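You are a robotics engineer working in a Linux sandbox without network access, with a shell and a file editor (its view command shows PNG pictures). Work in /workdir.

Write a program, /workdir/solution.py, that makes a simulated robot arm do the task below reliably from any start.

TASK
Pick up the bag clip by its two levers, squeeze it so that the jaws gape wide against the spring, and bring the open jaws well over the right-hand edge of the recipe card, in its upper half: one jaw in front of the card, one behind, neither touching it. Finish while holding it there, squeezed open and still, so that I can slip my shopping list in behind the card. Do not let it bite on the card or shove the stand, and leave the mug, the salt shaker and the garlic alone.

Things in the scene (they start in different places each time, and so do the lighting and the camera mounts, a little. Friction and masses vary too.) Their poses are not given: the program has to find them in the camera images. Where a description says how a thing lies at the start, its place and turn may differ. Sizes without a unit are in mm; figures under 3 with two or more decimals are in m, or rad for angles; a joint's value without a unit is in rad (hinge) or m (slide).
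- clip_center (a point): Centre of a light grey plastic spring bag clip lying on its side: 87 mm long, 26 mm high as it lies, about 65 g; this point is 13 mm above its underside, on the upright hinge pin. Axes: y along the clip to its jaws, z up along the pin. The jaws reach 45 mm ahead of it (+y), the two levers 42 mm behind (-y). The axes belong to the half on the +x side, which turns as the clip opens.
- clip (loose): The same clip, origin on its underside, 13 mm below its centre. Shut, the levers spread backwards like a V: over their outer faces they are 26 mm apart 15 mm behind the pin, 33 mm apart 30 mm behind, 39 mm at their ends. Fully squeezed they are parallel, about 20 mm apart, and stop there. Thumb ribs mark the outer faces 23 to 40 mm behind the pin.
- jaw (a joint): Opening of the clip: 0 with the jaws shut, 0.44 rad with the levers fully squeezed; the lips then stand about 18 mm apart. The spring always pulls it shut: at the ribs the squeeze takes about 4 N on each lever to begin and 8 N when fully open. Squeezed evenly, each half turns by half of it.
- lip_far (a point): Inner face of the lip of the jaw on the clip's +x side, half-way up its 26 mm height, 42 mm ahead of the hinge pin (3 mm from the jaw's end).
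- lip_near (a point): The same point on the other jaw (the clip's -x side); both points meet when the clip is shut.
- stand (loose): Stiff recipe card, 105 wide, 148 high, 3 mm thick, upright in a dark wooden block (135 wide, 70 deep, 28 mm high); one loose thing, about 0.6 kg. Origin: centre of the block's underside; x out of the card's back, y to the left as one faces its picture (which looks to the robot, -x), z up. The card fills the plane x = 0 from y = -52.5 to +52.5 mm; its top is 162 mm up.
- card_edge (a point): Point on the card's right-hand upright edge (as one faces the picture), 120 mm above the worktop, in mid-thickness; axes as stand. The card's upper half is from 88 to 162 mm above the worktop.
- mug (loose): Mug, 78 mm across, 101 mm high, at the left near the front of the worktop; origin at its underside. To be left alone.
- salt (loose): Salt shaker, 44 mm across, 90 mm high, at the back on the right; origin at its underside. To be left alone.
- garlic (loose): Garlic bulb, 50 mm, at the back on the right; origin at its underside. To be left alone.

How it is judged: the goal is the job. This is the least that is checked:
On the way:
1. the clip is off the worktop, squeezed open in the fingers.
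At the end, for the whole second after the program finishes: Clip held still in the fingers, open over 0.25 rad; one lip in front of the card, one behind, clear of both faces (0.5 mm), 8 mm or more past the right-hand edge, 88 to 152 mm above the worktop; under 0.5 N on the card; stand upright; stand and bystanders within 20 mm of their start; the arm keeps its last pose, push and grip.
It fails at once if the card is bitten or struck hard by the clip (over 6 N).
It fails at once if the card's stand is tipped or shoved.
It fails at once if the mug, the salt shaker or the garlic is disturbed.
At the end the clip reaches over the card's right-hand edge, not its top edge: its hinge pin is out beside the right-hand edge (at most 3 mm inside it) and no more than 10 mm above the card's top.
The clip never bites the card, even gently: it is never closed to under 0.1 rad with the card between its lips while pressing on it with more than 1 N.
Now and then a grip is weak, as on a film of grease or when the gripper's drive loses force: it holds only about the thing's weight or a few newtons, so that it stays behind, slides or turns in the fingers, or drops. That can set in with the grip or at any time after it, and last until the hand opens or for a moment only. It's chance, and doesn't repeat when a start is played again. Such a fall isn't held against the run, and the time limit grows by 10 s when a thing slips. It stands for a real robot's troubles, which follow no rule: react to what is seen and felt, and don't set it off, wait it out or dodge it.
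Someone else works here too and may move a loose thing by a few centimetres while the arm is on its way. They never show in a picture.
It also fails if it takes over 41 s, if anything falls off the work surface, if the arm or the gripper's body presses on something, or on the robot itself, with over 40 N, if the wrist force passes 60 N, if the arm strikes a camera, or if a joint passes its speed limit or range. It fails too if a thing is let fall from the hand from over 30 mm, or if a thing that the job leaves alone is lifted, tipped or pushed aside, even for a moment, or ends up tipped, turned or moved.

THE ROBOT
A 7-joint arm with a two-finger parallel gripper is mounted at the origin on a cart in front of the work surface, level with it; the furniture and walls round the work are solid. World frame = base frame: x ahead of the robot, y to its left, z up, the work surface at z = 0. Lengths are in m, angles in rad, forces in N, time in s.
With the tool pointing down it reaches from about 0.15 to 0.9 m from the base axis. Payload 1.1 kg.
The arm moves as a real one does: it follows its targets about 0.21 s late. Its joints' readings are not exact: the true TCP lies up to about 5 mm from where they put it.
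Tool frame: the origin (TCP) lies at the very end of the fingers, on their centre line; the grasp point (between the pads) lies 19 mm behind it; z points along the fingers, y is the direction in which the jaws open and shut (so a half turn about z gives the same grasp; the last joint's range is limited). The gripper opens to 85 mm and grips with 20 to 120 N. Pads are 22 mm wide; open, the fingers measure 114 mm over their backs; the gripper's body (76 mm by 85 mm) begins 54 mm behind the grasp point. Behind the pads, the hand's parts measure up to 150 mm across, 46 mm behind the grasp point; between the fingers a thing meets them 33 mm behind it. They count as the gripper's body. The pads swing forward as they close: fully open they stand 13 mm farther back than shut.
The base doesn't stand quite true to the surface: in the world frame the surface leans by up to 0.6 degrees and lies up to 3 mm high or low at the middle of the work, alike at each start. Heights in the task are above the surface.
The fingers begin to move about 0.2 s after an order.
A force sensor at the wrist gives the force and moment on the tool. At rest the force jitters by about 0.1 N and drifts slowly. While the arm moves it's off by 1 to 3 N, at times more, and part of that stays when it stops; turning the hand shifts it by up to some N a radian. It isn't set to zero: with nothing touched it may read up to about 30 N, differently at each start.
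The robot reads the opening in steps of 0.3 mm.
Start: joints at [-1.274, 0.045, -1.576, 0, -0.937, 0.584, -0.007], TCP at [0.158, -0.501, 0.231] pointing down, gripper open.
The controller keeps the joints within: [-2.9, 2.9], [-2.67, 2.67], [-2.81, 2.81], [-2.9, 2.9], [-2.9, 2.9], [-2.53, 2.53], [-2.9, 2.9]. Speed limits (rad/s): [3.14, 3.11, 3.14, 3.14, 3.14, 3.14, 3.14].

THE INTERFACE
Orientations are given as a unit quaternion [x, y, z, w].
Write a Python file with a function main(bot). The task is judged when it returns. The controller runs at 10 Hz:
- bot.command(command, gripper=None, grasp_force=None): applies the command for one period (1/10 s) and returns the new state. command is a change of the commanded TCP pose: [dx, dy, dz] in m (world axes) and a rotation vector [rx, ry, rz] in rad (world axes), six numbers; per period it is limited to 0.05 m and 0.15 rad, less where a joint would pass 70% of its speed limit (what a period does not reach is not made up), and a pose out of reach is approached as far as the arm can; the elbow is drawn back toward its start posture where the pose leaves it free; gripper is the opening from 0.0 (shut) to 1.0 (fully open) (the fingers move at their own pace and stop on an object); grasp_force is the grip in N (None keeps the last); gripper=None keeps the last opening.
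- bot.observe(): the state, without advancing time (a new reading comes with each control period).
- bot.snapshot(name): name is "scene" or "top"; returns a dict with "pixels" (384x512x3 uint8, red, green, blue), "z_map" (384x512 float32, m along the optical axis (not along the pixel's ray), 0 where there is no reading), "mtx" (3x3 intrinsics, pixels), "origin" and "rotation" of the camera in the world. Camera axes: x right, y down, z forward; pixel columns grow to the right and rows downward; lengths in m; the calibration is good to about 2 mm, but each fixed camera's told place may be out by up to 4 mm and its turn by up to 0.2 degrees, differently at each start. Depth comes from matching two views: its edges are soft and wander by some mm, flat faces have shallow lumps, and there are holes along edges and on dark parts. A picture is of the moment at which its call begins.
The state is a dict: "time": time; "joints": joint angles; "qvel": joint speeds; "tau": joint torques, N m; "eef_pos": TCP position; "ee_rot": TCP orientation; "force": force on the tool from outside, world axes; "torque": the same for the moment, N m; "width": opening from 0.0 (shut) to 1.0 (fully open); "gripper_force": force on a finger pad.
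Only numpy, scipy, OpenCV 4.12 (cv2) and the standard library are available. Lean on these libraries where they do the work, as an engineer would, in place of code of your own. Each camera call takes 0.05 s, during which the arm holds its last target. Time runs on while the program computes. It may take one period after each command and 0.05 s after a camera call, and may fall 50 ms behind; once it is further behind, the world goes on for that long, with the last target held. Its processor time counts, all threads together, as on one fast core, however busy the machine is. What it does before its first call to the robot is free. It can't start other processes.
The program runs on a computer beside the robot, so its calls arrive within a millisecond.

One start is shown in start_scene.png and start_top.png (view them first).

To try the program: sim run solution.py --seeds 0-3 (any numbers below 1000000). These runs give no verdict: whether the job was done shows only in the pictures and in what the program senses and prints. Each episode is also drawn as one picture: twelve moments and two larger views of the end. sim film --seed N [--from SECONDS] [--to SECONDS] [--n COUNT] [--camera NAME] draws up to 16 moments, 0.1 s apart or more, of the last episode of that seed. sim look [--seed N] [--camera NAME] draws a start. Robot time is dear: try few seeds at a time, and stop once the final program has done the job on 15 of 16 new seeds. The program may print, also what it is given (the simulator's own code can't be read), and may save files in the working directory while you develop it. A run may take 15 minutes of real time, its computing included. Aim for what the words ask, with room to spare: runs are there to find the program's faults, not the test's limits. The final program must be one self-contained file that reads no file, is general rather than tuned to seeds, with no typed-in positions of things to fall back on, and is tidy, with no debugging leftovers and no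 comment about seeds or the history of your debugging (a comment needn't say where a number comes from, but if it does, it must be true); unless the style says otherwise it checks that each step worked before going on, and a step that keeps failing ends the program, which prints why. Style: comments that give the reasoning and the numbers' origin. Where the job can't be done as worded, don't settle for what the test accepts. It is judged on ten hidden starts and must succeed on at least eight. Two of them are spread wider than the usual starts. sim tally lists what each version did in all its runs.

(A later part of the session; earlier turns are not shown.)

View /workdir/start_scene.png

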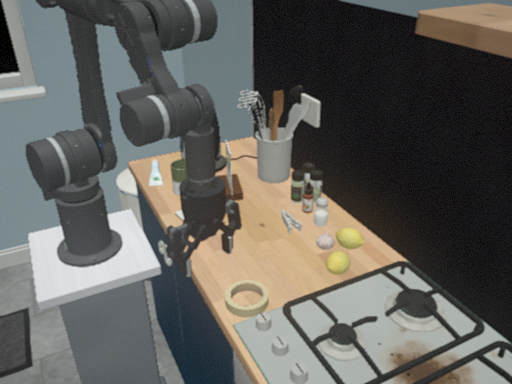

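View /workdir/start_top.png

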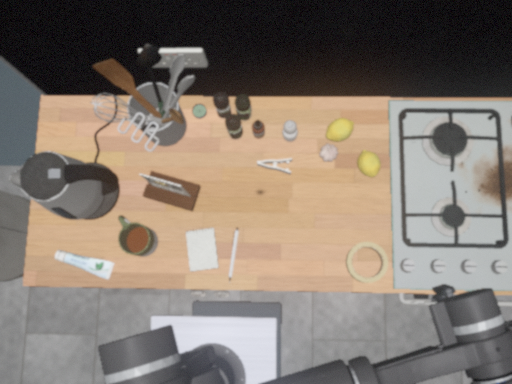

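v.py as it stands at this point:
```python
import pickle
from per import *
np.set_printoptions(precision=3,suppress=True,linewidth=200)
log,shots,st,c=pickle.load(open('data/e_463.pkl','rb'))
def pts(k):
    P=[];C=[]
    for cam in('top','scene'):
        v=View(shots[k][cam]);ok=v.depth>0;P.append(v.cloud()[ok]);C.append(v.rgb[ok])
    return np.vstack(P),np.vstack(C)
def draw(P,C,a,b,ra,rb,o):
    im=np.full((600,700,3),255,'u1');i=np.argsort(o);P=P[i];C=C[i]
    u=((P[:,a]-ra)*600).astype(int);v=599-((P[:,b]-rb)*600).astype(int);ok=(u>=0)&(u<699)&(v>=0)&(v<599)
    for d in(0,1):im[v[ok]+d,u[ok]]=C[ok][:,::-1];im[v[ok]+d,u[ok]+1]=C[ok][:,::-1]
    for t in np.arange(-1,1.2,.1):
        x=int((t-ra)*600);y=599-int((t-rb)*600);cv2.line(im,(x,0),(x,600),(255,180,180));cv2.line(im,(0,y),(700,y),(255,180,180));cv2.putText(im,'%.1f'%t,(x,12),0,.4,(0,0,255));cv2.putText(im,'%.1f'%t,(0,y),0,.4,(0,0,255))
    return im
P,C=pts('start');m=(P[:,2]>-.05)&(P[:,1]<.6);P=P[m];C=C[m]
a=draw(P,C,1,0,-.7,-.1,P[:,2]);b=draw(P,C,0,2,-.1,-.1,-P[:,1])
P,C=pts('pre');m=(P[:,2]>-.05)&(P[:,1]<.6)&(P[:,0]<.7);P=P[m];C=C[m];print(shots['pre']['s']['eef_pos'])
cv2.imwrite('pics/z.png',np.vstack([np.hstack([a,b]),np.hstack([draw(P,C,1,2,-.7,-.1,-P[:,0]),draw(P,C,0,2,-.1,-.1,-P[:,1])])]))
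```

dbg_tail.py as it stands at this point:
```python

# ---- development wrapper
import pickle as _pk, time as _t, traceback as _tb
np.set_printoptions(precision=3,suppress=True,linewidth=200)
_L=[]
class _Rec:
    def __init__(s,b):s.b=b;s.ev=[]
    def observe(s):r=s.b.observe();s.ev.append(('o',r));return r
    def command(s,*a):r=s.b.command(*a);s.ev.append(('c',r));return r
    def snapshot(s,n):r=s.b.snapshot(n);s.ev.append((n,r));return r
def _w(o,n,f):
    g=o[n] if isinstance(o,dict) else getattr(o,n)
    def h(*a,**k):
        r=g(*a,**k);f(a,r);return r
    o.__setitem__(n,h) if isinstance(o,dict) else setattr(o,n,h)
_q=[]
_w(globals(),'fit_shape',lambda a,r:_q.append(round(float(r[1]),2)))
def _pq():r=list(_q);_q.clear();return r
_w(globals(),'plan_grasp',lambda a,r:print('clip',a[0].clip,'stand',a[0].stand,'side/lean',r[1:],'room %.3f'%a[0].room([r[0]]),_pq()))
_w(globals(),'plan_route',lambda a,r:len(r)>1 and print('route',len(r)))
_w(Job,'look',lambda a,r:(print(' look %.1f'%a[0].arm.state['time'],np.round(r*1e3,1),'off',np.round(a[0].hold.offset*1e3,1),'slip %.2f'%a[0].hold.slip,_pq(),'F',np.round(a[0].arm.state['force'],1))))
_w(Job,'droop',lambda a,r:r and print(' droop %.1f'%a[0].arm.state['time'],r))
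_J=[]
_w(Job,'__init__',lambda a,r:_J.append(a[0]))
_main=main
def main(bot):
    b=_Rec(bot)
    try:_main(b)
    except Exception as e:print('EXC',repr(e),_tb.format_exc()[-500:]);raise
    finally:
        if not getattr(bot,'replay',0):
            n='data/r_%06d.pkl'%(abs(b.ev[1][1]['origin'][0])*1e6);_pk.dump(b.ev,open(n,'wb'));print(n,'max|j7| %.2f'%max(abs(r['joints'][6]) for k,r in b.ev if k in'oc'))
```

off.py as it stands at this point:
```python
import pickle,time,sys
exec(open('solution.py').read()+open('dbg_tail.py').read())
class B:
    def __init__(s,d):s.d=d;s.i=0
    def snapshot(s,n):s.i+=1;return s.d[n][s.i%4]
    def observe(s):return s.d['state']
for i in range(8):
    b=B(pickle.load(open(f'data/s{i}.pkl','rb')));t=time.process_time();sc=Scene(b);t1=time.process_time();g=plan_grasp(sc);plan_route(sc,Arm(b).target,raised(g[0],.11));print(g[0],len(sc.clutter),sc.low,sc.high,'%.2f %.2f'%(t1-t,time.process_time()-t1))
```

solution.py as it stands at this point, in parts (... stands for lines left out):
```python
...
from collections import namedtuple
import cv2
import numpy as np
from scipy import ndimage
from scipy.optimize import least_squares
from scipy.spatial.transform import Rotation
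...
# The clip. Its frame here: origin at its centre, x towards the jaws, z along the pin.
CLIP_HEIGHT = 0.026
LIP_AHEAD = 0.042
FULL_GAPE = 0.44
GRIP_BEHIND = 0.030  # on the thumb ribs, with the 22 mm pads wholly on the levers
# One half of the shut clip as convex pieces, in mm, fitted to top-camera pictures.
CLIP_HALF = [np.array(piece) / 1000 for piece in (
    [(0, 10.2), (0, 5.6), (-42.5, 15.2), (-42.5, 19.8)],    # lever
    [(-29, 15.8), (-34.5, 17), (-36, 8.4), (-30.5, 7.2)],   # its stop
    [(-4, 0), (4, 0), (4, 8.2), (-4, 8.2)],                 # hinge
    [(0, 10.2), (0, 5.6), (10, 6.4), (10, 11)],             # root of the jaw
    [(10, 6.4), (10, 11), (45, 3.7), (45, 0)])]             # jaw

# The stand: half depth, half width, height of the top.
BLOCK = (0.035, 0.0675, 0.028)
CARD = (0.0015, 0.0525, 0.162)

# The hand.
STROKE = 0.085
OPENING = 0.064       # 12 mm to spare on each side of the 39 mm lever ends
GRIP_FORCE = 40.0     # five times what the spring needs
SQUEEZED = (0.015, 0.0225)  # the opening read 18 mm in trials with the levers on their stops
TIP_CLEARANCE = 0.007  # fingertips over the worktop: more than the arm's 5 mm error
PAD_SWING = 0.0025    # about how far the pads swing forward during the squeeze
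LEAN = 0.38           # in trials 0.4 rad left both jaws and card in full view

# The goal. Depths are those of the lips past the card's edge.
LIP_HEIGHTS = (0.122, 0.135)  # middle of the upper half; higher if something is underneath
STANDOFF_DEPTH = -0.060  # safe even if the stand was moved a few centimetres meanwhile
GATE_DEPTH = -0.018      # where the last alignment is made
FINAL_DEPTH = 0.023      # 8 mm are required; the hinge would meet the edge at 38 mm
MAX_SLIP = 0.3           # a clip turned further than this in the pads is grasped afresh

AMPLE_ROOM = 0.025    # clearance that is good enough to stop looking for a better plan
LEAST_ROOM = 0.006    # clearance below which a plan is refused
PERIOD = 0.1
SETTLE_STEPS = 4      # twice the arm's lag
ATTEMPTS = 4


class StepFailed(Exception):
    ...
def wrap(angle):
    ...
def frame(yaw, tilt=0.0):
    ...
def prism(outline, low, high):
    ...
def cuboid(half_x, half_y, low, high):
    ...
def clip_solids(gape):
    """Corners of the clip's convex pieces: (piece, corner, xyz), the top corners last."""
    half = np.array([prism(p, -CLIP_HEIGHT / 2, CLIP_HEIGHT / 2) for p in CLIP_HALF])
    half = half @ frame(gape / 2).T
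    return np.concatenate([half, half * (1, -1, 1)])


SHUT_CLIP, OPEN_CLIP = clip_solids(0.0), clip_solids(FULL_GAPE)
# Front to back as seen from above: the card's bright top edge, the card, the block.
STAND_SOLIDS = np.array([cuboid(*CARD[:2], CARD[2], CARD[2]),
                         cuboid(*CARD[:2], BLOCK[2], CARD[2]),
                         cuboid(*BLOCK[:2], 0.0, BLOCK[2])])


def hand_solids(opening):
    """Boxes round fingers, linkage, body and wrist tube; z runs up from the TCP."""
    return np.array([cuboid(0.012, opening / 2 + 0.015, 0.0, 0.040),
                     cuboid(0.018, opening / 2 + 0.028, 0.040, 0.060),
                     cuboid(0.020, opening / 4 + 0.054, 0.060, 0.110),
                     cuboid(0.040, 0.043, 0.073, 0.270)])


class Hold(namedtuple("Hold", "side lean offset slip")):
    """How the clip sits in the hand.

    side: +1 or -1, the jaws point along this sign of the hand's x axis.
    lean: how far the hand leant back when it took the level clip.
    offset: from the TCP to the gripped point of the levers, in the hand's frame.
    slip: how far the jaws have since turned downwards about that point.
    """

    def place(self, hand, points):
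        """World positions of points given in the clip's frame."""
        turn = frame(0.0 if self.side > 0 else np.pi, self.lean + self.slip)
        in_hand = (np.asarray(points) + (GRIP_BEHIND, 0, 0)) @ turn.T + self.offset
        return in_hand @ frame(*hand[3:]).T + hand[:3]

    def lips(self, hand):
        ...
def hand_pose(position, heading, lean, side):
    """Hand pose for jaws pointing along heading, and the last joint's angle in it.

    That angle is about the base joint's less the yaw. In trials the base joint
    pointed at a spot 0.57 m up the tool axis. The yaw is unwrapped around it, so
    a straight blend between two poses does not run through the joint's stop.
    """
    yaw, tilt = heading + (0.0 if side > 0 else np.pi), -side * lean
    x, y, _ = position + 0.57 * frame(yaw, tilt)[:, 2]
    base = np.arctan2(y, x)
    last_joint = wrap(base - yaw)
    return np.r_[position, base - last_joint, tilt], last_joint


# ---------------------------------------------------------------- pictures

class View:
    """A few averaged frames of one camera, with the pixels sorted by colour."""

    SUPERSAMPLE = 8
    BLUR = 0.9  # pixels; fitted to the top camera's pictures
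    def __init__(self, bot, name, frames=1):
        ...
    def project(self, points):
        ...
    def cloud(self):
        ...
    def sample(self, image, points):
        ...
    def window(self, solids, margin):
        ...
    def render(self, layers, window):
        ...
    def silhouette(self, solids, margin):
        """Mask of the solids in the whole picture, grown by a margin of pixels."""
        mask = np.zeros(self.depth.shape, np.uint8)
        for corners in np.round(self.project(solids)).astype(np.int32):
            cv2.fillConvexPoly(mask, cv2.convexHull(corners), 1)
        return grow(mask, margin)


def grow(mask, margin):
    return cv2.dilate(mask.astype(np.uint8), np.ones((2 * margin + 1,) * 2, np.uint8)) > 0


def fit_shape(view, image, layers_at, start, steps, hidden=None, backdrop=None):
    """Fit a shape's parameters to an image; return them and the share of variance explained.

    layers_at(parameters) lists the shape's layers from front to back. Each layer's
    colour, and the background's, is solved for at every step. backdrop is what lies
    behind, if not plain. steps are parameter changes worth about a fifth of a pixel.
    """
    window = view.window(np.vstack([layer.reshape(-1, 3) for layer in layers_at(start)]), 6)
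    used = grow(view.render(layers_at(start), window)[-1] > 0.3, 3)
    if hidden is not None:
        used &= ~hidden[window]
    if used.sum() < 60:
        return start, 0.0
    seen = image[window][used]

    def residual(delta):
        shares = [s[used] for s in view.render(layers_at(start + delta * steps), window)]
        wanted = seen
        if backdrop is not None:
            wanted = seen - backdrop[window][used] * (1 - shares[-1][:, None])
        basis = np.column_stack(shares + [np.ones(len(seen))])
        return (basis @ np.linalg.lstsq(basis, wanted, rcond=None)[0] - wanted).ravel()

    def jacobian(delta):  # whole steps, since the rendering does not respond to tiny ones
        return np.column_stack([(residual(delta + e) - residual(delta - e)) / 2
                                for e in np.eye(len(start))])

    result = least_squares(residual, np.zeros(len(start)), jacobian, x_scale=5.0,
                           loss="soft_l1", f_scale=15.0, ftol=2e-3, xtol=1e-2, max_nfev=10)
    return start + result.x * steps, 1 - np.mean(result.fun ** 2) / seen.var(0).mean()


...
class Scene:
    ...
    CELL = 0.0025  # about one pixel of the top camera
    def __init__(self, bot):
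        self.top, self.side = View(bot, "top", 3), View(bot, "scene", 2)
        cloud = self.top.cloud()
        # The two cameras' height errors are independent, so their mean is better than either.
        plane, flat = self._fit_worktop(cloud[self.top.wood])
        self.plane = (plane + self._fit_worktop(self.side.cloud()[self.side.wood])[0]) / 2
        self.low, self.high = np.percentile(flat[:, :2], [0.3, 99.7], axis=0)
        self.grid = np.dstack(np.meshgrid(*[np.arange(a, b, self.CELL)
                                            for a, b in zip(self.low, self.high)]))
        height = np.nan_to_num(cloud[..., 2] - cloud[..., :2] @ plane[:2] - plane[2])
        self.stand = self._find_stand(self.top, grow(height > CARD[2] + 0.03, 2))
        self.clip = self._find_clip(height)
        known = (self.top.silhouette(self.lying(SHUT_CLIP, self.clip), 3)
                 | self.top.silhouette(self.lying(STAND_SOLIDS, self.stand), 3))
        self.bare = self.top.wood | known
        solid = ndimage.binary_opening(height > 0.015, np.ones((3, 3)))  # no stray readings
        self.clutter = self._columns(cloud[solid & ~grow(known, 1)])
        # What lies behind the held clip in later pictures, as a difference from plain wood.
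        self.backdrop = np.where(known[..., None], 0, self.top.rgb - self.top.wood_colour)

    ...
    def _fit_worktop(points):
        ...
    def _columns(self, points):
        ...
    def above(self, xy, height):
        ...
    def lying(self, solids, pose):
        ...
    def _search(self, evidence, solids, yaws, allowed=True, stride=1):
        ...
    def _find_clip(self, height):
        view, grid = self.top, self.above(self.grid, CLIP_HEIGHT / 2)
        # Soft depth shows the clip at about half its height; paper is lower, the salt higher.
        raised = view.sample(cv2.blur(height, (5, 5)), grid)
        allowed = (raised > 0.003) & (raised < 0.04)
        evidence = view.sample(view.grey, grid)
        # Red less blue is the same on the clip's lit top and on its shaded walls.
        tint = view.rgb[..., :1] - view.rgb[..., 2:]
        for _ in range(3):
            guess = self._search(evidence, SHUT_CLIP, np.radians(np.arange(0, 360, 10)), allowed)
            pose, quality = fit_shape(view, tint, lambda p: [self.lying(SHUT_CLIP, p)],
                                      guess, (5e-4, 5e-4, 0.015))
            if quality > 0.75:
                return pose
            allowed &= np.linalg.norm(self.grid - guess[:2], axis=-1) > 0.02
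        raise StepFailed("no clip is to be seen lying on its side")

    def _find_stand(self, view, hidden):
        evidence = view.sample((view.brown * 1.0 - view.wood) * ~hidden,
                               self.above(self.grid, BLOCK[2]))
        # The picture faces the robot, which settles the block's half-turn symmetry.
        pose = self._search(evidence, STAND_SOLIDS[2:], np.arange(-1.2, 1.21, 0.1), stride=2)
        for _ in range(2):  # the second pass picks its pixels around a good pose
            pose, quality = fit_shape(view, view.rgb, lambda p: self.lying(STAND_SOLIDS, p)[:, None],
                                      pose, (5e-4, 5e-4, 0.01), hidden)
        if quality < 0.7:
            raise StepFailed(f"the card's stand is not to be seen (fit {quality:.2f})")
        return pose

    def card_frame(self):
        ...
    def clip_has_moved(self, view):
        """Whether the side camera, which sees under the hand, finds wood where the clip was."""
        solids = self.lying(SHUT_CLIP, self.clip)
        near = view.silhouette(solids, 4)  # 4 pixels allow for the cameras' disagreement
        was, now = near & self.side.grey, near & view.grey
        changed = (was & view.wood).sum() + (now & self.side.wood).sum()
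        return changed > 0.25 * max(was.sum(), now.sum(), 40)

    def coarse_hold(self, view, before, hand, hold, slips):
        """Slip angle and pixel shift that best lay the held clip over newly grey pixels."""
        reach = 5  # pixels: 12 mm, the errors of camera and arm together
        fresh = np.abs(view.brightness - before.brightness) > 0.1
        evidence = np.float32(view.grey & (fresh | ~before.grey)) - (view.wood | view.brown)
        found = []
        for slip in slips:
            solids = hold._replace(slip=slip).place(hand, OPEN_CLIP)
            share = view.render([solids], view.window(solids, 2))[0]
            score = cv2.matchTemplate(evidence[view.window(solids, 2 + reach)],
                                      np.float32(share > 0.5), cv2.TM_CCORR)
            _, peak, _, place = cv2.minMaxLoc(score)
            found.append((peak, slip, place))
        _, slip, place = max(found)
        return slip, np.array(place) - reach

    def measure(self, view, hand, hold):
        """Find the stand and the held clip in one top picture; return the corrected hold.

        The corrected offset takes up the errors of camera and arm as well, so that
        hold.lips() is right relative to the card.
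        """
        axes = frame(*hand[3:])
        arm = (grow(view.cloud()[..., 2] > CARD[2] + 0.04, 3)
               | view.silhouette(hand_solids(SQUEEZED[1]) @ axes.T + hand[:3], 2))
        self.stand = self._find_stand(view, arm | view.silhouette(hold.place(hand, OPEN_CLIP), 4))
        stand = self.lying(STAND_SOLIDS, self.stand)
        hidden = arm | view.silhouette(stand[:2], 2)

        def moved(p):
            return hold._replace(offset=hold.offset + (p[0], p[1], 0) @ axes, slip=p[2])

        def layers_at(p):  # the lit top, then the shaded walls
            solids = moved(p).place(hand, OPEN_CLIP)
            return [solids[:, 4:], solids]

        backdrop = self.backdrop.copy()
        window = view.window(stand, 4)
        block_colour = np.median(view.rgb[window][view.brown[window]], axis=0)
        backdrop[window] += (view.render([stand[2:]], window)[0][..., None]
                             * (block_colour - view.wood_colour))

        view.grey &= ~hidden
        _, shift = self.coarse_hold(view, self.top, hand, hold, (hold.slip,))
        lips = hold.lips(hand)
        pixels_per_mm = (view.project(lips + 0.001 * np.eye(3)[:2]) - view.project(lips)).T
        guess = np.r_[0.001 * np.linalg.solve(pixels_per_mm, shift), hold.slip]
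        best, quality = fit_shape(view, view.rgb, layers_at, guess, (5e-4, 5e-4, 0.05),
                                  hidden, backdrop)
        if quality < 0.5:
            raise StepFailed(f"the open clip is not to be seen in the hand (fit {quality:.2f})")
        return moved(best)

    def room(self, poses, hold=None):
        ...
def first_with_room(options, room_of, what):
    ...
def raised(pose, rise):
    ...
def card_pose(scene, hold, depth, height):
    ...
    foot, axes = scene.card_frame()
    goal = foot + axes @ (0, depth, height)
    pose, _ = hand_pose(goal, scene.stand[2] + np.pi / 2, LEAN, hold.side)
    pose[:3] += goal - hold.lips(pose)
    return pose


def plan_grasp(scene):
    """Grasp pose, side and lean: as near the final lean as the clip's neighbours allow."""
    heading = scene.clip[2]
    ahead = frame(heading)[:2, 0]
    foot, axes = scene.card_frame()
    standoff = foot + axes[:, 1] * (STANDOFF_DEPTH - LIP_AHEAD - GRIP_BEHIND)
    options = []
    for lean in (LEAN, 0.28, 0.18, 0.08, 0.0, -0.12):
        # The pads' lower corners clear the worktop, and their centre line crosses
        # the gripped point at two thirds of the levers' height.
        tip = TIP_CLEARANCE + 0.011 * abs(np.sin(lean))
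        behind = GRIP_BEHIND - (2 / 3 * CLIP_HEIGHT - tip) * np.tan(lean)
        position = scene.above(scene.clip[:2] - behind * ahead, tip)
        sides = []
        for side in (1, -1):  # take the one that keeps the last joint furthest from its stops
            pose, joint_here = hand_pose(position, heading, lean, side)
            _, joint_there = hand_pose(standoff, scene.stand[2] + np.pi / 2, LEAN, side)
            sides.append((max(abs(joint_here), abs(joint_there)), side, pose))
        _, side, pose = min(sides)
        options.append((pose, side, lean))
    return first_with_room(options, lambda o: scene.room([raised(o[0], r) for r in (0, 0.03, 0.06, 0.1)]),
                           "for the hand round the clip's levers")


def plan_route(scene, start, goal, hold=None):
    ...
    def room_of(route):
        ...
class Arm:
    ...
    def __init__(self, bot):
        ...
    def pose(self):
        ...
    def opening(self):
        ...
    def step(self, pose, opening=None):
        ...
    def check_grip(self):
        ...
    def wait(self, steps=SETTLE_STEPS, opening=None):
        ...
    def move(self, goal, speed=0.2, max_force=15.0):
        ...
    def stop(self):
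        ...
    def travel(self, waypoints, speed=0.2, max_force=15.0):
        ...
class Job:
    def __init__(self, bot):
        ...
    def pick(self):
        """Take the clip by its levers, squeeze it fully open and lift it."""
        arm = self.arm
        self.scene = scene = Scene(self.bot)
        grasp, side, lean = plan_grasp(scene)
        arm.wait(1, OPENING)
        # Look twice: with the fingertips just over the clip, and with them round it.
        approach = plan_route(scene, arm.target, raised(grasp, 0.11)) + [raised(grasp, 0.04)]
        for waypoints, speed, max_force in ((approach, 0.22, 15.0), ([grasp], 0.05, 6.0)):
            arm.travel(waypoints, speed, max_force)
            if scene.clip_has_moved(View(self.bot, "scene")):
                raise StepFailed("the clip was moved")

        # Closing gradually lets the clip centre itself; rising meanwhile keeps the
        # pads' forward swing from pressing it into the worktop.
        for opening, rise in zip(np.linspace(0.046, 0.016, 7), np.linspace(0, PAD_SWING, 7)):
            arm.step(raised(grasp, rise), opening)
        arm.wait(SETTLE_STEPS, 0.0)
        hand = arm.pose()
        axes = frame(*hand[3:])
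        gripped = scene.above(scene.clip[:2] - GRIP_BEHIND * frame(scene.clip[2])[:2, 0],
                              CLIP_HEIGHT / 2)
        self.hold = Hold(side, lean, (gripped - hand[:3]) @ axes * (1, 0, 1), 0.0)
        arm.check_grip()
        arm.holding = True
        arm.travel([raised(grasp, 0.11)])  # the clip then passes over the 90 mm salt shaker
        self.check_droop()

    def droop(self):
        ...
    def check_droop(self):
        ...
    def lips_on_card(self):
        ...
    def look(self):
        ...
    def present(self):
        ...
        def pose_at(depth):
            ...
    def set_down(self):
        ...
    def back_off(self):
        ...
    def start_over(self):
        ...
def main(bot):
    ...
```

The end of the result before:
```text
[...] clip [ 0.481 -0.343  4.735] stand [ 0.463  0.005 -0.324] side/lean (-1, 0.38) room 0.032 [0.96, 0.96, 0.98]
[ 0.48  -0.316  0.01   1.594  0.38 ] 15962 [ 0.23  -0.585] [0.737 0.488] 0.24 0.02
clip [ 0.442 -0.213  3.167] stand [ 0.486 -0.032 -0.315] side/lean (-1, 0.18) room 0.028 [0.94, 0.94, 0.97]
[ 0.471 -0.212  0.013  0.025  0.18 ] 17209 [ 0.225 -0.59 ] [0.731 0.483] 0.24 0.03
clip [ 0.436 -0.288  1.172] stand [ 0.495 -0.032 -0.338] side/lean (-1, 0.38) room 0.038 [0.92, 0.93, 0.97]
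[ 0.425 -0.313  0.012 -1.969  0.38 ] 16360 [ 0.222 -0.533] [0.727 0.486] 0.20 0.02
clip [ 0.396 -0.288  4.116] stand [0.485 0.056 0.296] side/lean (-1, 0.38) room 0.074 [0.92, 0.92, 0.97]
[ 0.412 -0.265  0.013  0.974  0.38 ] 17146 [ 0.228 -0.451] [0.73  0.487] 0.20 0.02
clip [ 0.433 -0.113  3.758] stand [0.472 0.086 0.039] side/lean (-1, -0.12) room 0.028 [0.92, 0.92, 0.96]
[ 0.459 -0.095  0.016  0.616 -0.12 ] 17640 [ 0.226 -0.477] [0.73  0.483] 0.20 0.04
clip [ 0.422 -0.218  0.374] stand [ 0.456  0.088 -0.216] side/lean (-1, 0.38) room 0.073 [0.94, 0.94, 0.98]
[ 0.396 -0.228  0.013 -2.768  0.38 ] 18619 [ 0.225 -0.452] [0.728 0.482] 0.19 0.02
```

```bash
cd /workdir; cat solution.py dbg_tail.py > dbg.py; sim run dbg.py --seeds 0,1,3,6 || sim run dbg.py --seeds 0-3
```

```text
seed 0: ran (41.28 s, 0.78 s of it while the program computed)
  peaks (forces smoothed over 0.04 s; joint_speed as a share of its limit): {'wrist_N': 18.29, 'joint_speed': 0.26}
  printed:
    clip [ 0.502 -0.245  4.941] stand [ 0.517 -0.062 -0.388] side/lean (-1, 0.18) room 0.035 [0.93, 0.93, 0.98]
    Attempt 1 failed at 7.8 s: the hand met something on its way.
    clip [ 0.505 -0.244  4.893] stand [ 0.517 -0.062 -0.389] side/lean (-1, 0.18) room 0.036 [0.93, 0.93, 0.98]
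    Attempt 2 failed at 18.4 s: the hand met something on its way.
    clip [ 0.509 -0.243  4.838] stand [ 0.517 -0.062 -0.389] side/lean (-1, 0.18) room 0.036 [0.93, 0.93, 0.98]
    Attempt 3 failed at 29.0 s: the hand met something on its way.
    clip [ 0.512 -0.243  4.782] stand [ 0.517 -0.061 -0.386] side/lean (-1, 0.18) room 0.033 [0.93, 0.93, 0.97]
    Attempt 4 failed at 39.7 s: the hand met something on its way.
    Giving up: the clip is not over the card.
    data/r_229505.pkl max|j7| 2.12
seed 1: ran (14.4 s, 0.35 s of it while the program computed)
  peaks (forces smoothed over 0.04 s; joint_speed as a share of its limit): {'wrist_N': 14.46, 'joint_speed': 0.34}
  printed:
    clip [ 0.464 -0.295  5.963] stand [0.503 0.15  0.354] side/lean (1, 0.38) room 0.066 [0.93, 0.93, 0.96]
     look 10.0 [  2.8 -47.  139.7] off [11.5 -3.  -4.2] slip -0.23 [0.93, 0.93, 0.88] F [ 0.4 -6.6 -3.9]
     look 11.2 [ -0.1 -17.  124.7] off [13.2 -3.2 -4.9] slip -0.26 [0.93, 0.93, 0.9] F [ 0.6 -6.5 -3.7]
     look 12.9 [ -0.6  18.4 120.7] off [11.  -3.3 -4. ] slip -0.24 [0.94, 0.94, 0.93] F [ 0.6 -6.3 -3.6]
    Holding the clip open: lips 18 mm past the edge, -0.6 mm off centre, 121 mm up.
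    data/r_231780.pkl max|j7| 2.24
seed 3: ran (36.03 s, 0.88 s of it while the program computed)
  peaks (forces smoothed over 0.04 s; joint_speed as a share of its limit): {'wrist_N': 19.4, 'joint_speed': 0.26}; upsets: ['clip was moved 25 mm at 1.7 s']
  printed:
    clip [ 0.443 -0.213  3.165] stand [ 0.486 -0.032 -0.316] side/lean (-1, 0.18) room 0.028 [0.94, 0.94, 0.97]
    Attempt 1 failed at 3.7 s: the clip was moved.
    clip [ 0.43  -0.192  3.165] stand [ 0.486 -0.032 -0.315] side/lean (-1, 0.28) room 0.031 [0.94, 0.94, 0.96]
    Attempt 2 failed at 13.5 s: the hand met something on its way.
    clip [ 0.43  -0.193  3.147] stand [ 0.486 -0.032 -0.315] side/lean (-1, 0.28) room 0.030 [0.94, 0.94, 0.96]
    Attempt 3 failed at 24.0 s: the hand met something on its way.
    clip [ 0.43  -0.194  3.134] stand [ 0.486 -0.032 -0.316] side/lean (-1, 0.28) room 0.029 [0.94, 0.94, 0.95]
    Attempt 4 failed at 34.4 s: the hand met something on its way.
    Giving up: the clip is not over the card.
    data/r_231588.pkl max|j7| 0.42
seed 6: ran (41.58 s, 0.78 s of it while the program computed)
  peaks (forces smoothed over 0.04 s; joint_speed as a share of its limit): {'wrist_N': 20.75, 'joint_speed': 0.24}
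  printed:
    clip [ 0.433 -0.113  3.758] stand [0.472 0.086 0.04 ] side/lean (-1, -0.12) room 0.028 [0.92, 0.92, 0.96]
    Attempt 1 failed at 6.8 s: the hand met something on its way.
    clip [ 0.434 -0.112  3.757] stand [0.472 0.086 0.04 ] side/lean (-1, -0.12) room 0.025 [0.92, 0.92, 0.96]
    Attempt 2 failed at 17.8 s: the hand met something on its way.
    clip [ 0.436 -0.111  3.755] stand [0.472 0.086 0.04 ] side/lean (-1, -0.12) room 0.025 [0.92, 0.92, 0.96]
    Attempt 3 failed at 28.9 s: the hand met something on its way.
    clip [ 0.437 -0.11   3.755] stand [0.472 0.086 0.04 ] side/lean (-1, -0.12) room 0.022 [0.92, 0.92, 0.96]
    Attempt 4 failed at 40.0 s: the hand met something on its way.
    Giving up: the clip is not over the card.
    data/r_214577.pkl max|j7| 0.98
seed 0 drawn, picture: /workdir/pics/film_14_0.png
seed 1 drawn, picture: /workdir/pics/film_14_1.png
seed 3 drawn, picture: /workdir/pics/film_14_3.png
seed 6 drawn, picture: /workdir/pics/film_14_6.png
4 run
```

```bash
cd /workdir; cat > lg.py <<'E'
import pickle,sys,numpy as np
np.set_printoptions(precision=1,suppress=True)
ev=pickle.load(open(f'data/r_{sys.argv[1]}.pkl','rb'));f0=ev[0][1]['force']
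for k,s in ev:
    if k=='c' and float(sys.argv[2])<s['time']<float(sys.argv[3]):print('%.1f'%s['time'],s['eef_pos']*1e3,'w%.1f g%.1f'%(s['width']*85,s['gripper_force']),s['force']-f0)
E
python3 lg.py 229505 5.8 8; echo; python3 lg.py 231780 4.6 7
cat > rp.py <<'E'
# replay a recording open-loop and draw the fits
import pickle,sys
exec(open('solution.py').read()+open('dbg_tail.py').read())
class B:
    replay=1
    def __init__(s,ev):s.ev=ev;s.i=0
    def nx(s,k):
        while s.ev[s.i][0]!=k:s.i+=1
        s.i+=1;return s.ev[s.i-1][1]
    def snapshot(s,n):return s.nx(n)
    def observe(s):return s.nx('o')
    def command(s,*a):return s.nx('c')
T=[]
def tile(v,solids,c):
    u,w=np.round(v.project(c)).astype(int);S=6;R=36
    im=cv2.resize(v.rgb[w-R:w+R,u-R:u+R,::-1].astype('u1'),None,fx=S,fy=S,interpolation=cv2.INTER_CUBIC);i2=im.copy()
    for P in solids:cv2.polylines(i2,[cv2.convexHull(((v.project(P)-(u-R,w-R)+.5)*S).astype('i4'))],True,(0,0,255),1)
    T.append(np.vstack([im,i2]))
_w(Scene,'measure',lambda a,r:tile(a[1],[*r.place(a[2],OPEN_CLIP),*a[0].lying(STAND_SOLIDS,a[0].stand)],r.lips(a[2])))
_w(Scene,'coarse_hold',lambda a,r:len(a[5])>1 and tile(a[1],a[4]._replace(slip=r[0]).place(a[3],OPEN_CLIP),a[4].lips(a[3])))
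for n in sys.argv[1:]:
    try:main(B(pickle.load(open(f'data/r_{n}.pkl','rb'))))
    except IndexError:pass
while len(T)%5:T.append(T[0]*0)
cv2.imwrite('pics/z.png',np.vstack([np.hstack(T[i:i+5]) for i in range(0,len(T),5)]))
E
python3 rp.py 231780
```

View /workdir/pics/z.png

```text
5.9 [ 495.  -217.8   30. ] w64.0 g0.0 [-0.5 -2.7  0.6]
6.0 [ 494.9 -217.8   24.1] w64.0 g0.0 [ 0.2 -1.4  0.5]
6.1 [ 494.9 -217.8   20. ] w64.0 g0.0 [-0.3 -1.3  0.1]
6.2 [ 495.  -217.8   18.2] w64.0 g0.0 [-0.4 -1.8  0.1]
6.3 [ 495.3 -217.9   17.7] w64.0 g0.0 [-0.6 -2.   0. ]
6.4 [ 495.4 -217.9   17.6] w64.0 g0.0 [-0.5 -1.9 -0.1]
6.5 [ 495.4 -217.9   17.4] w64.0 g0.0 [-0.5 -1.9  0. ]
6.7 [ 495.4 -217.9   17.3] w64.0 g0.0 [-0.5 -1.8 -0.1]
6.8 [ 495.4 -217.9   17.3] w50.8 g0.0 [-0.3 -1.6  0.3]
6.8 [ 495.4 -217.9   17.3] w41.1 g0.1 [-0.2 -1.8  0.4]
7.0 [ 495.4 -217.9   17.4] w36.1 g3.8 [-0.6 -0.6  6.1]
7.0 [ 495.6 -217.9   17.5] w31.1 g5.2 [ 0.4 -0.8  9.3]
7.2 [ 495.6 -217.8   17.5] w26.1 g5.9 [ 0.5 -1.5  8. ]
7.2 [ 495.6 -217.9   17.5] w21.1 g8.5 [-1.6 -0.8 12. ]
7.3 [ 495.7 -218.1   17.8] w17.3 g38.3 [-1.6  0.4 16.2]
7.5 [ 495.7 -218.1   17.8] w17.3 g38.3 [-1.6  0.1 16.3]
7.5 [ 495.7 -218.1   17.8] w17.3 g38.3 [-1.8  0.2 16.4]
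7.7 [ 495.7 -218.    17.8] w17.3 g38.3 [-1.7 -0.  16. ]
7.8 [ 495.6 -218.    18.1] w17.3 g38.6 [-0.4 -1.9 -0.3]
7.8 [ 492.6 -217.6   20.7] w17.3 g38.7 [-0.9 -1.6 -0.4]
8.0 [ 493.3 -217.9   22.8] w17.3 g38.6 [-0.5 -1.6 -0.6]

4.6 [ 438.  -287.2   12.9] w64.0 g0.0 [0.3 0.8 0. ]
4.8 [ 438.  -287.1   12.8] w64.0 g0.0 [ 0.1  0.8 -0.1]
4.9 [ 438.  -287.1   12.7] w64.0 g0.0 [-0.   0.6 -0.1]
5.0 [ 437.9 -287.1   12.7] w50.8 g0.0 [-0.2  0.3  0.2]
5.1 [ 438.  -287.1   12.7] w41.1 g0.1 [-0.2  0.7  0.5]
5.2 [ 438.  -287.2   12.8] w36.1 g3.8 [-1.1  1.6  6.5]
5.3 [ 438.1 -287.2   12.8] w31.1 g4.8 [-0.9  1.8  8.1]
5.4 [ 438.1 -287.2   12.9] w26.1 g6.2 [-1.6  2.7 12.4]
5.5 [ 438.2 -287.3   13. ] w21.1 g8.4 [-0.8  0.9 10.4]
5.6 [ 438.4 -287.5   13.4] w17.9 g38.0 [-0.6  1.1 10.4]
5.7 [ 438.3 -287.5   13.4] w17.9 g38.0 [-0.5  1.  10.5]
5.8 [ 438.4 -287.5   13.4] w17.9 g38.0 [-0.4  1.1 10.4]
5.9 [ 438.4 -287.5   13.4] w17.9 g38.0 [-0.2  1.1  9.5]
6.0 [ 438.1 -287.    13.8] w17.9 g38.2 [-0.4 -0.1 -0.5]
6.1 [ 435.7 -284.8   16.8] w17.9 g38.2 [ 0.6  0.5 -0.9]
6.2 [ 435.2 -285.2   26.9] w17.9 g38.2 [ 0.   1.  -0.8]
6.3 [ 436.5 -287.    42.5] w17.9 g38.2 [ 0.3  0.5 -0.8]
6.4 [ 437.5 -287.9   60.1] w17.9 g38.2 [-0.5  1.  -0.9]
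6.5 [ 438.2 -288.    77.6] w17.9 g38.2 [ 0.2  0.4 -1.1]
6.6 [ 438.5 -287.9   93.8] w17.9 g38.2 [-0.5  0.7  0.4]
6.7 [ 438.6 -287.8  107.3] w17.9 g38.2 [-0.8 -0.2 -0.1]
6.8 [ 438.6 -287.7  116.2] w17.9 g38.2 [-0.5  1.  -0.3]
6.9 [ 438.3 -287.4  120.2] w17.9 g38.2 [ 0.3  1.  -0.3]
7.0 [ 437.8 -286.9  121.2] w17.9 g38.2 [ 0.2  0.7 -0.6]
clip [ 0.464 -0.295  5.963] stand [0.503 0.15  0.354] side/lean (1, 0.38) room 0.066 [0.93, 0.93, 0.96]
 look 10.0 [  2.8 -47.  139.7] off [11.5 -3.  -4.2] slip -0.23 [0.93, 0.93, 0.88] F [ 0.4 -6.6 -3.9]
 look 11.2 [ -0.1 -17.  124.7] off [13.2 -3.2 -4.9] slip -0.26 [0.93, 0.93, 0.9] F [ 0.6 -6.5 -3.7]
 look 12.9 [ -0.6  18.4 120.7] off [11.  -3.3 -4. ] slip -0.24 [0.94, 0.94, 0.93] F [ 0.6 -6.3 -3.6]
Holding the clip open: lips 18 mm past the edge, -0.6 mm off centre, 121 mm up.
```

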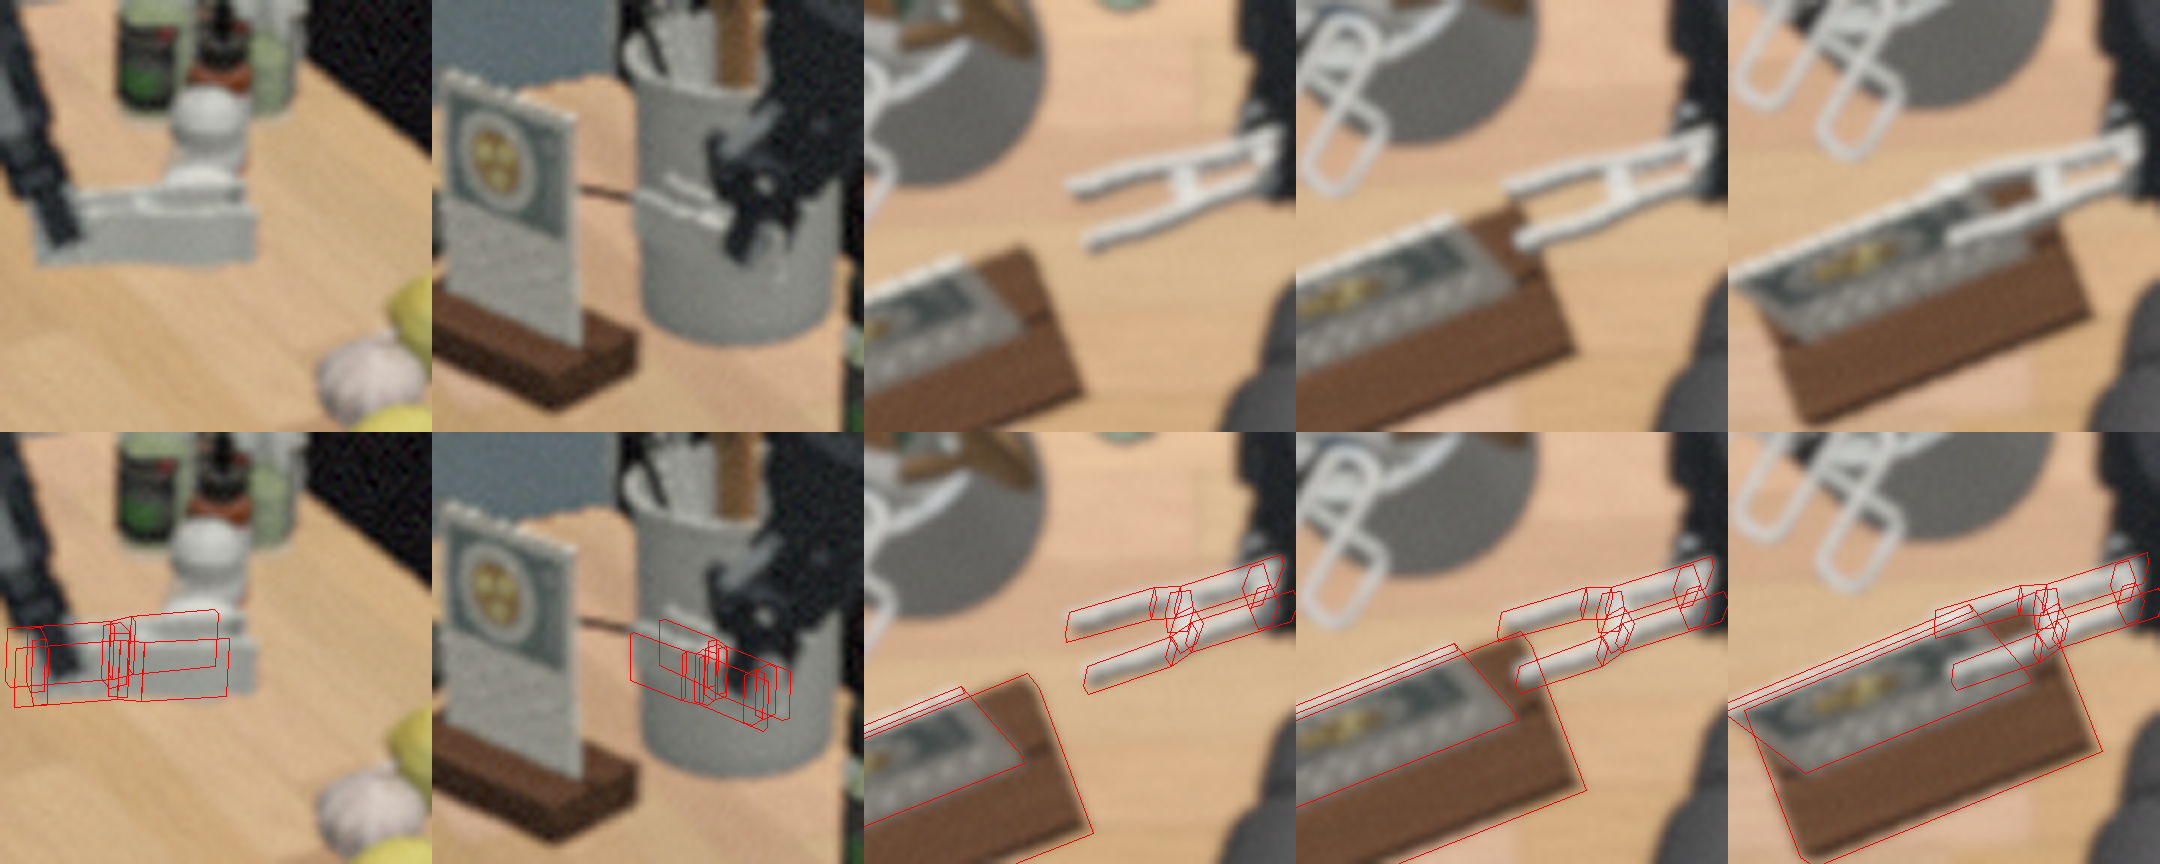

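```bash
cd /workdir; cat > v.py <<'E'
import pickle,per
from solution import *
import solution as S
np.set_printoptions(precision=3,suppress=True,linewidth=200)
class B:
    def __init__(s,d):s.d=d;s.i=0
    def snapshot(s,n):s.i+=1;return s.d[n][s.i%len(s.d[n])]
    def observe(s):return s.d.get('state') or s.d['s']
sc=[Scene(B(pickle.load(open(f'data/s{i}.pkl','rb')))) for i in range(8)]
def solids(sh,g):
    S.CLIP_HALF=[np.array(p)/1e3 for p in per.half(sh)];return clip_solids(g)
for gam in(1,2.2):
  for bl in(.6,.75,.9):
    View.BLUR=bl
    print(gam,bl,np.array([fit_shape(s.top,255*(s.top.rgb/255)**gam,lambda p:s.lying(STAND_SOLIDS,p)[:,None],s.stand,(5e-4,5e-4,.01))[1] for s in sc]).mean())
  View.BLUR=.75
  print('scale',np.mean([fit_shape(s.top,255*(s.top.rgb/255)**gam,lambda p:s.lying(STAND_SOLIDS+np.sign(STAND_SOLIDS)*np.array([[p[5],p[6],0]]*2+[[p[3],p[4],0]])[:,None],p)[:,None],np.r_[s.stand,0,0,0,0],np.array((5e-4,5e-4,.01)+(5e-4,)*4))[0][3:] for s in sc],0)*1e3)
  sh=np.array([4.6,10.2,11,10,3.7,4,-29,-34.5,9.6,42.5,19.8,.8]);P=[s.clip for s in sc]
  def res(i,p,sh):
    s=sc[i];v=s.top;View.BLUR=sh[-1];w=v.window(s.lying(SHUT_CLIP,s.clip),5);m=v.silhouette(s.lying(SHUT_CLIP,s.clip),2)[w];f=255*(v.rgb[w][m]/255)**gam
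    so=s.lying(solids(sh,0),p);A=np.column_stack([x[m] for x in v.render([so[:,4:],so],w)]+[np.ones(len(f))]);return (A@np.linalg.lstsq(A,f,rcond=None)[0]-f).ravel()
  for it in range(3):
    for i in range(8):P[i],r=per.fit(lambda p:res(i,p,sh),P[i],[5e-4,5e-4,.015])
    sh,r=per.fit(lambda s:np.concatenate([res(i,P[i],s) for i in range(8)]),sh,[.4]*3+[2]+[.4]*7+[.05])
  print(sh,r.fun.std(),np.mean([p-s.clip for p,s in zip(P,sc)],0)*1e3)
E
OPENBLAS_NUM_THREADS=1 python3 v.py
```

```text
1 0.6 0.9136079769300779
1 0.75 0.9287038448243686
1 0.9 0.9352983976284218
scale [-1.167 -1.22   1.129 -1.141]
[  4.541   9.929  11.286   6.76    4.04    3.551 -29.471 -34.489  10.828  42.913  19.894   0.961] 5.530422267480981 [-0.631  0.428 -0.91 ]
2.2 0.6 0.9347269636092892
2.2 0.75 0.9471095761433097
2.2 0.9 0.9507211461506684
scale [-0.656 -0.643  0.532 -1.128]
[  3.957   9.693  10.916   7.552   3.641   3.21  -29.58  -34.177  10.235  42.774  19.527   0.956] 7.508368321545475 [-0.757  0.447 -1.294]
```

```bash
cd /workdir; python3 - <<'E'
s=open('solution.py').read()
def r(a,b):
    global s
    assert s.count(a)==1,a
    s=s.replace(a,b)
a=s.index("    [(0, 10.2), (0, 5.6), (-42.5");b=s.index("\n# The stand: half")
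s=s[:a]+'''    [(0, 9.7), (0, 5.7), (-42.5, 15.5), (-42.5, 19.5)],       # lever
    [(-29.5, 15.5), (-34, 16.5), (-35.5, 7.3), (-31, 6.3)],   # its stop
    [(-3.2, 0), (3.2, 0), (3.2, 7.7), (-3.2, 7.7)],           # hinge
    [(0, 9.7), (0, 5.7), (7.5, 6.9), (7.5, 10.9)],            # root of the jaw
    [(7.5, 6.9), (7.5, 10.9), (45, 3.6), (45, 0)])]           # jaw
'''+s[b:]
r("BLUR = 0.9 ","BLUR = 0.95 ")
r("def grow(mask",'''def linear(rgb):
    """Undo the display gamma: the camera blurs light, which fattens bright parts."""
    return 255 * (rgb / 255) ** 2.2


def grow(mask''')
r("def fit_shape(view, image, layers_at","def fit_shape(view, layers_at")
r("to an image; return","to a picture; return")
r("seen = image[window][used]","seen = linear(view.rgb[window][used])")
r("np.where(known[..., None], 0, self.top.rgb - self.top.wood_colour)","~known[..., None] * (linear(self.top.rgb) - linear(self.top.wood_colour))")
r("(block_colour - view.wood_colour)","(linear(block_colour) - linear(view.wood_colour))")
r('''        # Red less blue is the same on the clip's lit top and on its shaded walls.
        tint = view.rgb[..., :1] - view.rgb[..., 2:]
''','')
r("fit_shape(view, tint, lambda p: [self.lying(SHUT_CLIP, p)],","fit_shape(view, lambda p: clip_layers(self.lying(SHUT_CLIP, p)),")
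r("fit_shape(view, view.rgb, lambda p","fit_shape(view, lambda p")
r("SHUT_CLIP, OPEN_CLIP = ",'''def clip_layers(solids):
    """The clip as seen from above, front to back: its lit top, its shaded walls."""
    return [solids[:, 4:], solids]


SHUT_CLIP, OPEN_CLIP = ''')
r('''@ axes, slip=p[2])

        def layers_at(p):  # the lit top, then the shaded walls
            solids = moved(p).place(hand, OPEN_CLIP)
            return [solids[:, 4:], solids]
''','''@ axes, twist=p[2])
''')
r("shift), hold.slip]","shift), hold.twist]")
r('''fit_shape(view, view.rgb, layers_at, guess, (5e-4, 5e-4, 0.05),
                                  hidden, backdrop)''','''fit_shape(view, lambda p: clip_layers(moved(p).place(hand, OPEN_CLIP)),
                                  guess, (5e-4, 5e-4, 0.01), hidden, backdrop)''')
r("offset slip\"","offset slip twist\"")
r("about that point.\n","about that point.\n    twist: how far they appear turned to the left about it.\n")
r("self.lean + self.slip)\n        in_hand","self.lean + self.slip) @ frame(self.twist)\n        in_hand")
r("(1, 0, 1), 0.0)","(1, 0, 1), 0.0, 0.0)")
r("        arm.travel([raised(grasp, 0.11)])  # the clip then passes over the 90 mm salt shaker","        # High enough to pass over the 90 mm salt shaker. The worktop's push on the\n        # clip, up to about 20 N, lets go on the way, hence the wide force limit.\n        arm.travel([raised(grasp, 0.11)], max_force=40.0)")
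r("PAD_SWING = 0.0025   ","PAD_SWING = 0.003    ")
r("sides.append((max(abs(joint_here), abs(joint_there)), side, pose))","""near_stop = max(abs(joint_here), abs(joint_there), 2.4)
            sides.append((near_stop, abs(joint_here - last_joint) + abs(joint_there - joint_here),
                          side, pose))""")
r("_, side, pose = min(sides)","*_, side, pose = min(sides)")
r("# take the one that keeps the last joint furthest from its stops","# 0.5 rad off the last joint's stops if possible, then least turning")
r("def plan_grasp(scene)","def plan_grasp(scene, last_joint)")
r("= plan_grasp(scene)",'= plan_grasp(scene, arm.state["joints"][6])')
r("AMPLE_ROOM = 0.025","AMPLE_ROOM = 0.022")
open('solution.py','w').write(s)
E
sed -i "s/'slip %.2f'%a\[0\].hold.slip/'slip %.2f tw %.3f'%a[0].hold[3:]/" dbg_tail.py; sed -i 's/plan_grasp(sc)/plan_grasp(sc,0)/' off.py; python3 off.py | grep clip; cat solution.py dbg_tail.py > dbg.py; sim run dbg.py --seeds 0,2,3,6
```

```text
clip [ 0.501 -0.244  4.944] stand [ 0.517 -0.062 -0.39 ] side/lean (1, 0.18) room 0.034 [0.95, 0.95, 0.9]
clip [ 0.463 -0.295  5.958] stand [0.503 0.15  0.357] side/lean (1, 0.38) room 0.062 [0.96, 0.96, 0.93]
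clip [ 0.48  -0.342  4.737] stand [ 0.463  0.006 -0.324] side/lean (-1, 0.38) room 0.032 [0.97, 0.97, 0.89]
clip [ 0.442 -0.213  3.163] stand [ 0.486 -0.032 -0.316] side/lean (-1, 0.18) room 0.029 [0.96, 0.96, 0.94]
clip [ 0.435 -0.287  1.171] stand [ 0.495 -0.032 -0.339] side/lean (-1, 0.38) room 0.039 [0.94, 0.94, 0.94]
clip [ 0.395 -0.287  4.116] stand [0.485 0.056 0.299] side/lean (-1, 0.38) room 0.075 [0.94, 0.95, 0.95]
clip [ 0.433 -0.113  3.76 ] stand [0.472 0.086 0.037] side/lean (-1, -0.12) room 0.028 [0.93, 0.93, 0.93]
clip [ 0.421 -0.218  0.367] stand [ 0.455  0.088 -0.216] side/lean (1, 0.38) room 0.073 [0.95, 0.95, 0.93]
seed 0: ran (15.31 s, 0.36 s of it while the program computed)
  peaks (forces smoothed over 0.04 s; joint_speed as a share of its limit): {'wrist_N': 16.21, 'joint_speed': 0.59}
  printed:
    clip [ 0.501 -0.244  4.943] stand [ 0.517 -0.062 -0.388] side/lean (1, 0.18) room 0.034 [0.95, 0.95, 0.9]
     droop 10.8 0.25
     look 10.8 [  9.4 -47.7 123.3] off [ 9.8 -4.9 -1.5] slip 0.00 tw -0.051 [0.94, 0.95, 0.93] F [  3.2   6.3 -14. ]
     look 12.0 [  0.6 -18.7 122.7] off [ 9.4 -4.6 -1.4] slip 0.00 tw -0.059 [0.94, 0.94, 0.96] F [  3.4   6.4 -14. ]
     look 13.7 [ -0.4  21.5 122.1] off [ 9.4 -4.7 -1.4] slip 0.00 tw -0.060 [0.95, 0.95, 0.96] F [  3.1   6.3 -14. ]
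    Holding the clip open: lips 21 mm past the edge, -0.4 mm off centre, 122 mm up.
    data/r_229505.pkl max|j7| 2.04
seed 2: ran (24.15 s, 0.5 s of it while the program computed)
  peaks (forces smoothed over 0.04 s; joint_speed as a share of its limit): {'wrist_N': 16.41, 'joint_speed': 0.33}; upsets: ['clip was moved 19 mm at 2.8 s']
  printed:
    clip [ 0.48  -0.342  4.736] stand [ 0.463  0.006 -0.324] side/lean (-1, 0.38) room 0.034 [0.97, 0.97, 0.89]
    Attempt 1 failed at 5.0 s: the clip was moved.
    clip [ 0.496 -0.351  4.736] stand [ 0.463  0.005 -0.324] side/lean (-1, 0.38) room 0.024 [0.97, 0.97, 0.89]
     droop 15.4 0.25
     droop 19.8 0.25
     look 19.8 [ 15.7 -48.7 122.7] off [-8.7  6.7 -3.1] slip 0.00 tw -0.124 [0.97, 0.97, 0.95] F [ -0.6  -3.1 -11.8]
     look 20.9 [  0.7 -17.4 122.5] off [-9.8  6.9 -3.5] slip 0.00 tw -0.123 [0.97, 0.97, 0.96] F [ -0.3  -3.2 -11.9]
     look 22.6 [ -0.5  23.  122. ] off [-9.7  7.2 -3.4] slip 0.00 tw -0.119 [0.97, 0.97, 0.98] F [ -0.6  -3.4 -11.9]
    Holding the clip open: lips 23 mm past the edge, -0.5 mm off centre, 122 mm up.
    data/r_216065.pkl max|j7| 1.94
seed 3: ran (21.57 s, 0.53 s of it while the program computed)
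  peaks (forces smoothed over 0.04 s; joint_speed as a share of its limit): {'wrist_N': 16.83, 'joint_speed': 0.29}; upsets: ['clip was moved 25 mm at 1.7 s']
  printed:
    clip [ 0.442 -0.213  3.162] stand [ 0.486 -0.032 -0.316] side/lean (-1, 0.18) room 0.029 [0.96, 0.96, 0.94]
    Attempt 1 failed at 3.7 s: the clip was moved.
    clip [ 0.429 -0.192  3.164] stand [ 0.486 -0.032 -0.316] side/lean (-1, 0.28) room 0.031 [0.95, 0.96, 0.93]
     droop 17.1 0.25
     look 17.1 [  5.2 -54.4 123. ] off [-3.9  3.6  0.1] slip 0.00 tw -0.022 [0.95, 0.95, 0.95] F [ 3.7  0.  -0.3]
     look 18.4 [  0.4 -18.1 122.5] off [-4.3  3.7 -0. ] slip 0.00 tw -0.019 [0.96, 0.96, 0.96] F [ 4.1 -0.3 -0.4]
     look 20.1 [ -0.   21.5 122. ] off [-3.6  3.5  0.2] slip 0.00 tw -0.024 [0.96, 0.96, 0.96] F [ 3.7  0.3 -0.4]
    Holding the clip open: lips 22 mm past the edge, -0.0 mm off centre, 122 mm up.
    data/r_231588.pkl max|j7| 1.17
seed 6: ran (15.17 s, 0.32 s of it while the program computed)
  peaks (forces smoothed over 0.04 s; joint_speed as a share of its limit): {'wrist_N': 19.07, 'joint_speed': 0.36}
  printed:
    clip [ 0.433 -0.113  3.759] stand [0.472 0.086 0.038] side/lean (-1, -0.12) room 0.028 [0.93, 0.93, 0.93]
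     look 10.8 [  1.5 -49.7 135.8] off [-11.    2.2  -0.8] slip 0.00 tw 0.007 [0.93, 0.93, 0.88] F [-4.2 10.4  1. ]
     look 12.0 [  0.1 -17.9 135.5] off [-11.5   2.2  -1. ] slip 0.00 tw 0.009 [0.92, 0.92, 0.92] F [-4.3 10.4  0.7]
     look 13.7 [ -0.4  18.1 135.1] off [-11.1   2.4  -0.8] slip 0.00 tw 0.013 [0.93, 0.93, 0.91] F [-4.  10.2  0.6]
    Holding the clip open: lips 18 mm past the edge, -0.4 mm off centre, 135 mm up.
    data/r_214577.pkl max|j7| 1.07
seed 0 drawn, picture: /workdir/pics/film_18_0.png
seed 2 drawn, picture: /workdir/pics/film_18_2.png
seed 3 drawn, picture: /workdir/pics/film_18_3.png
seed 6 drawn, picture: /workdir/pics/film_18_6.png
4 run
```

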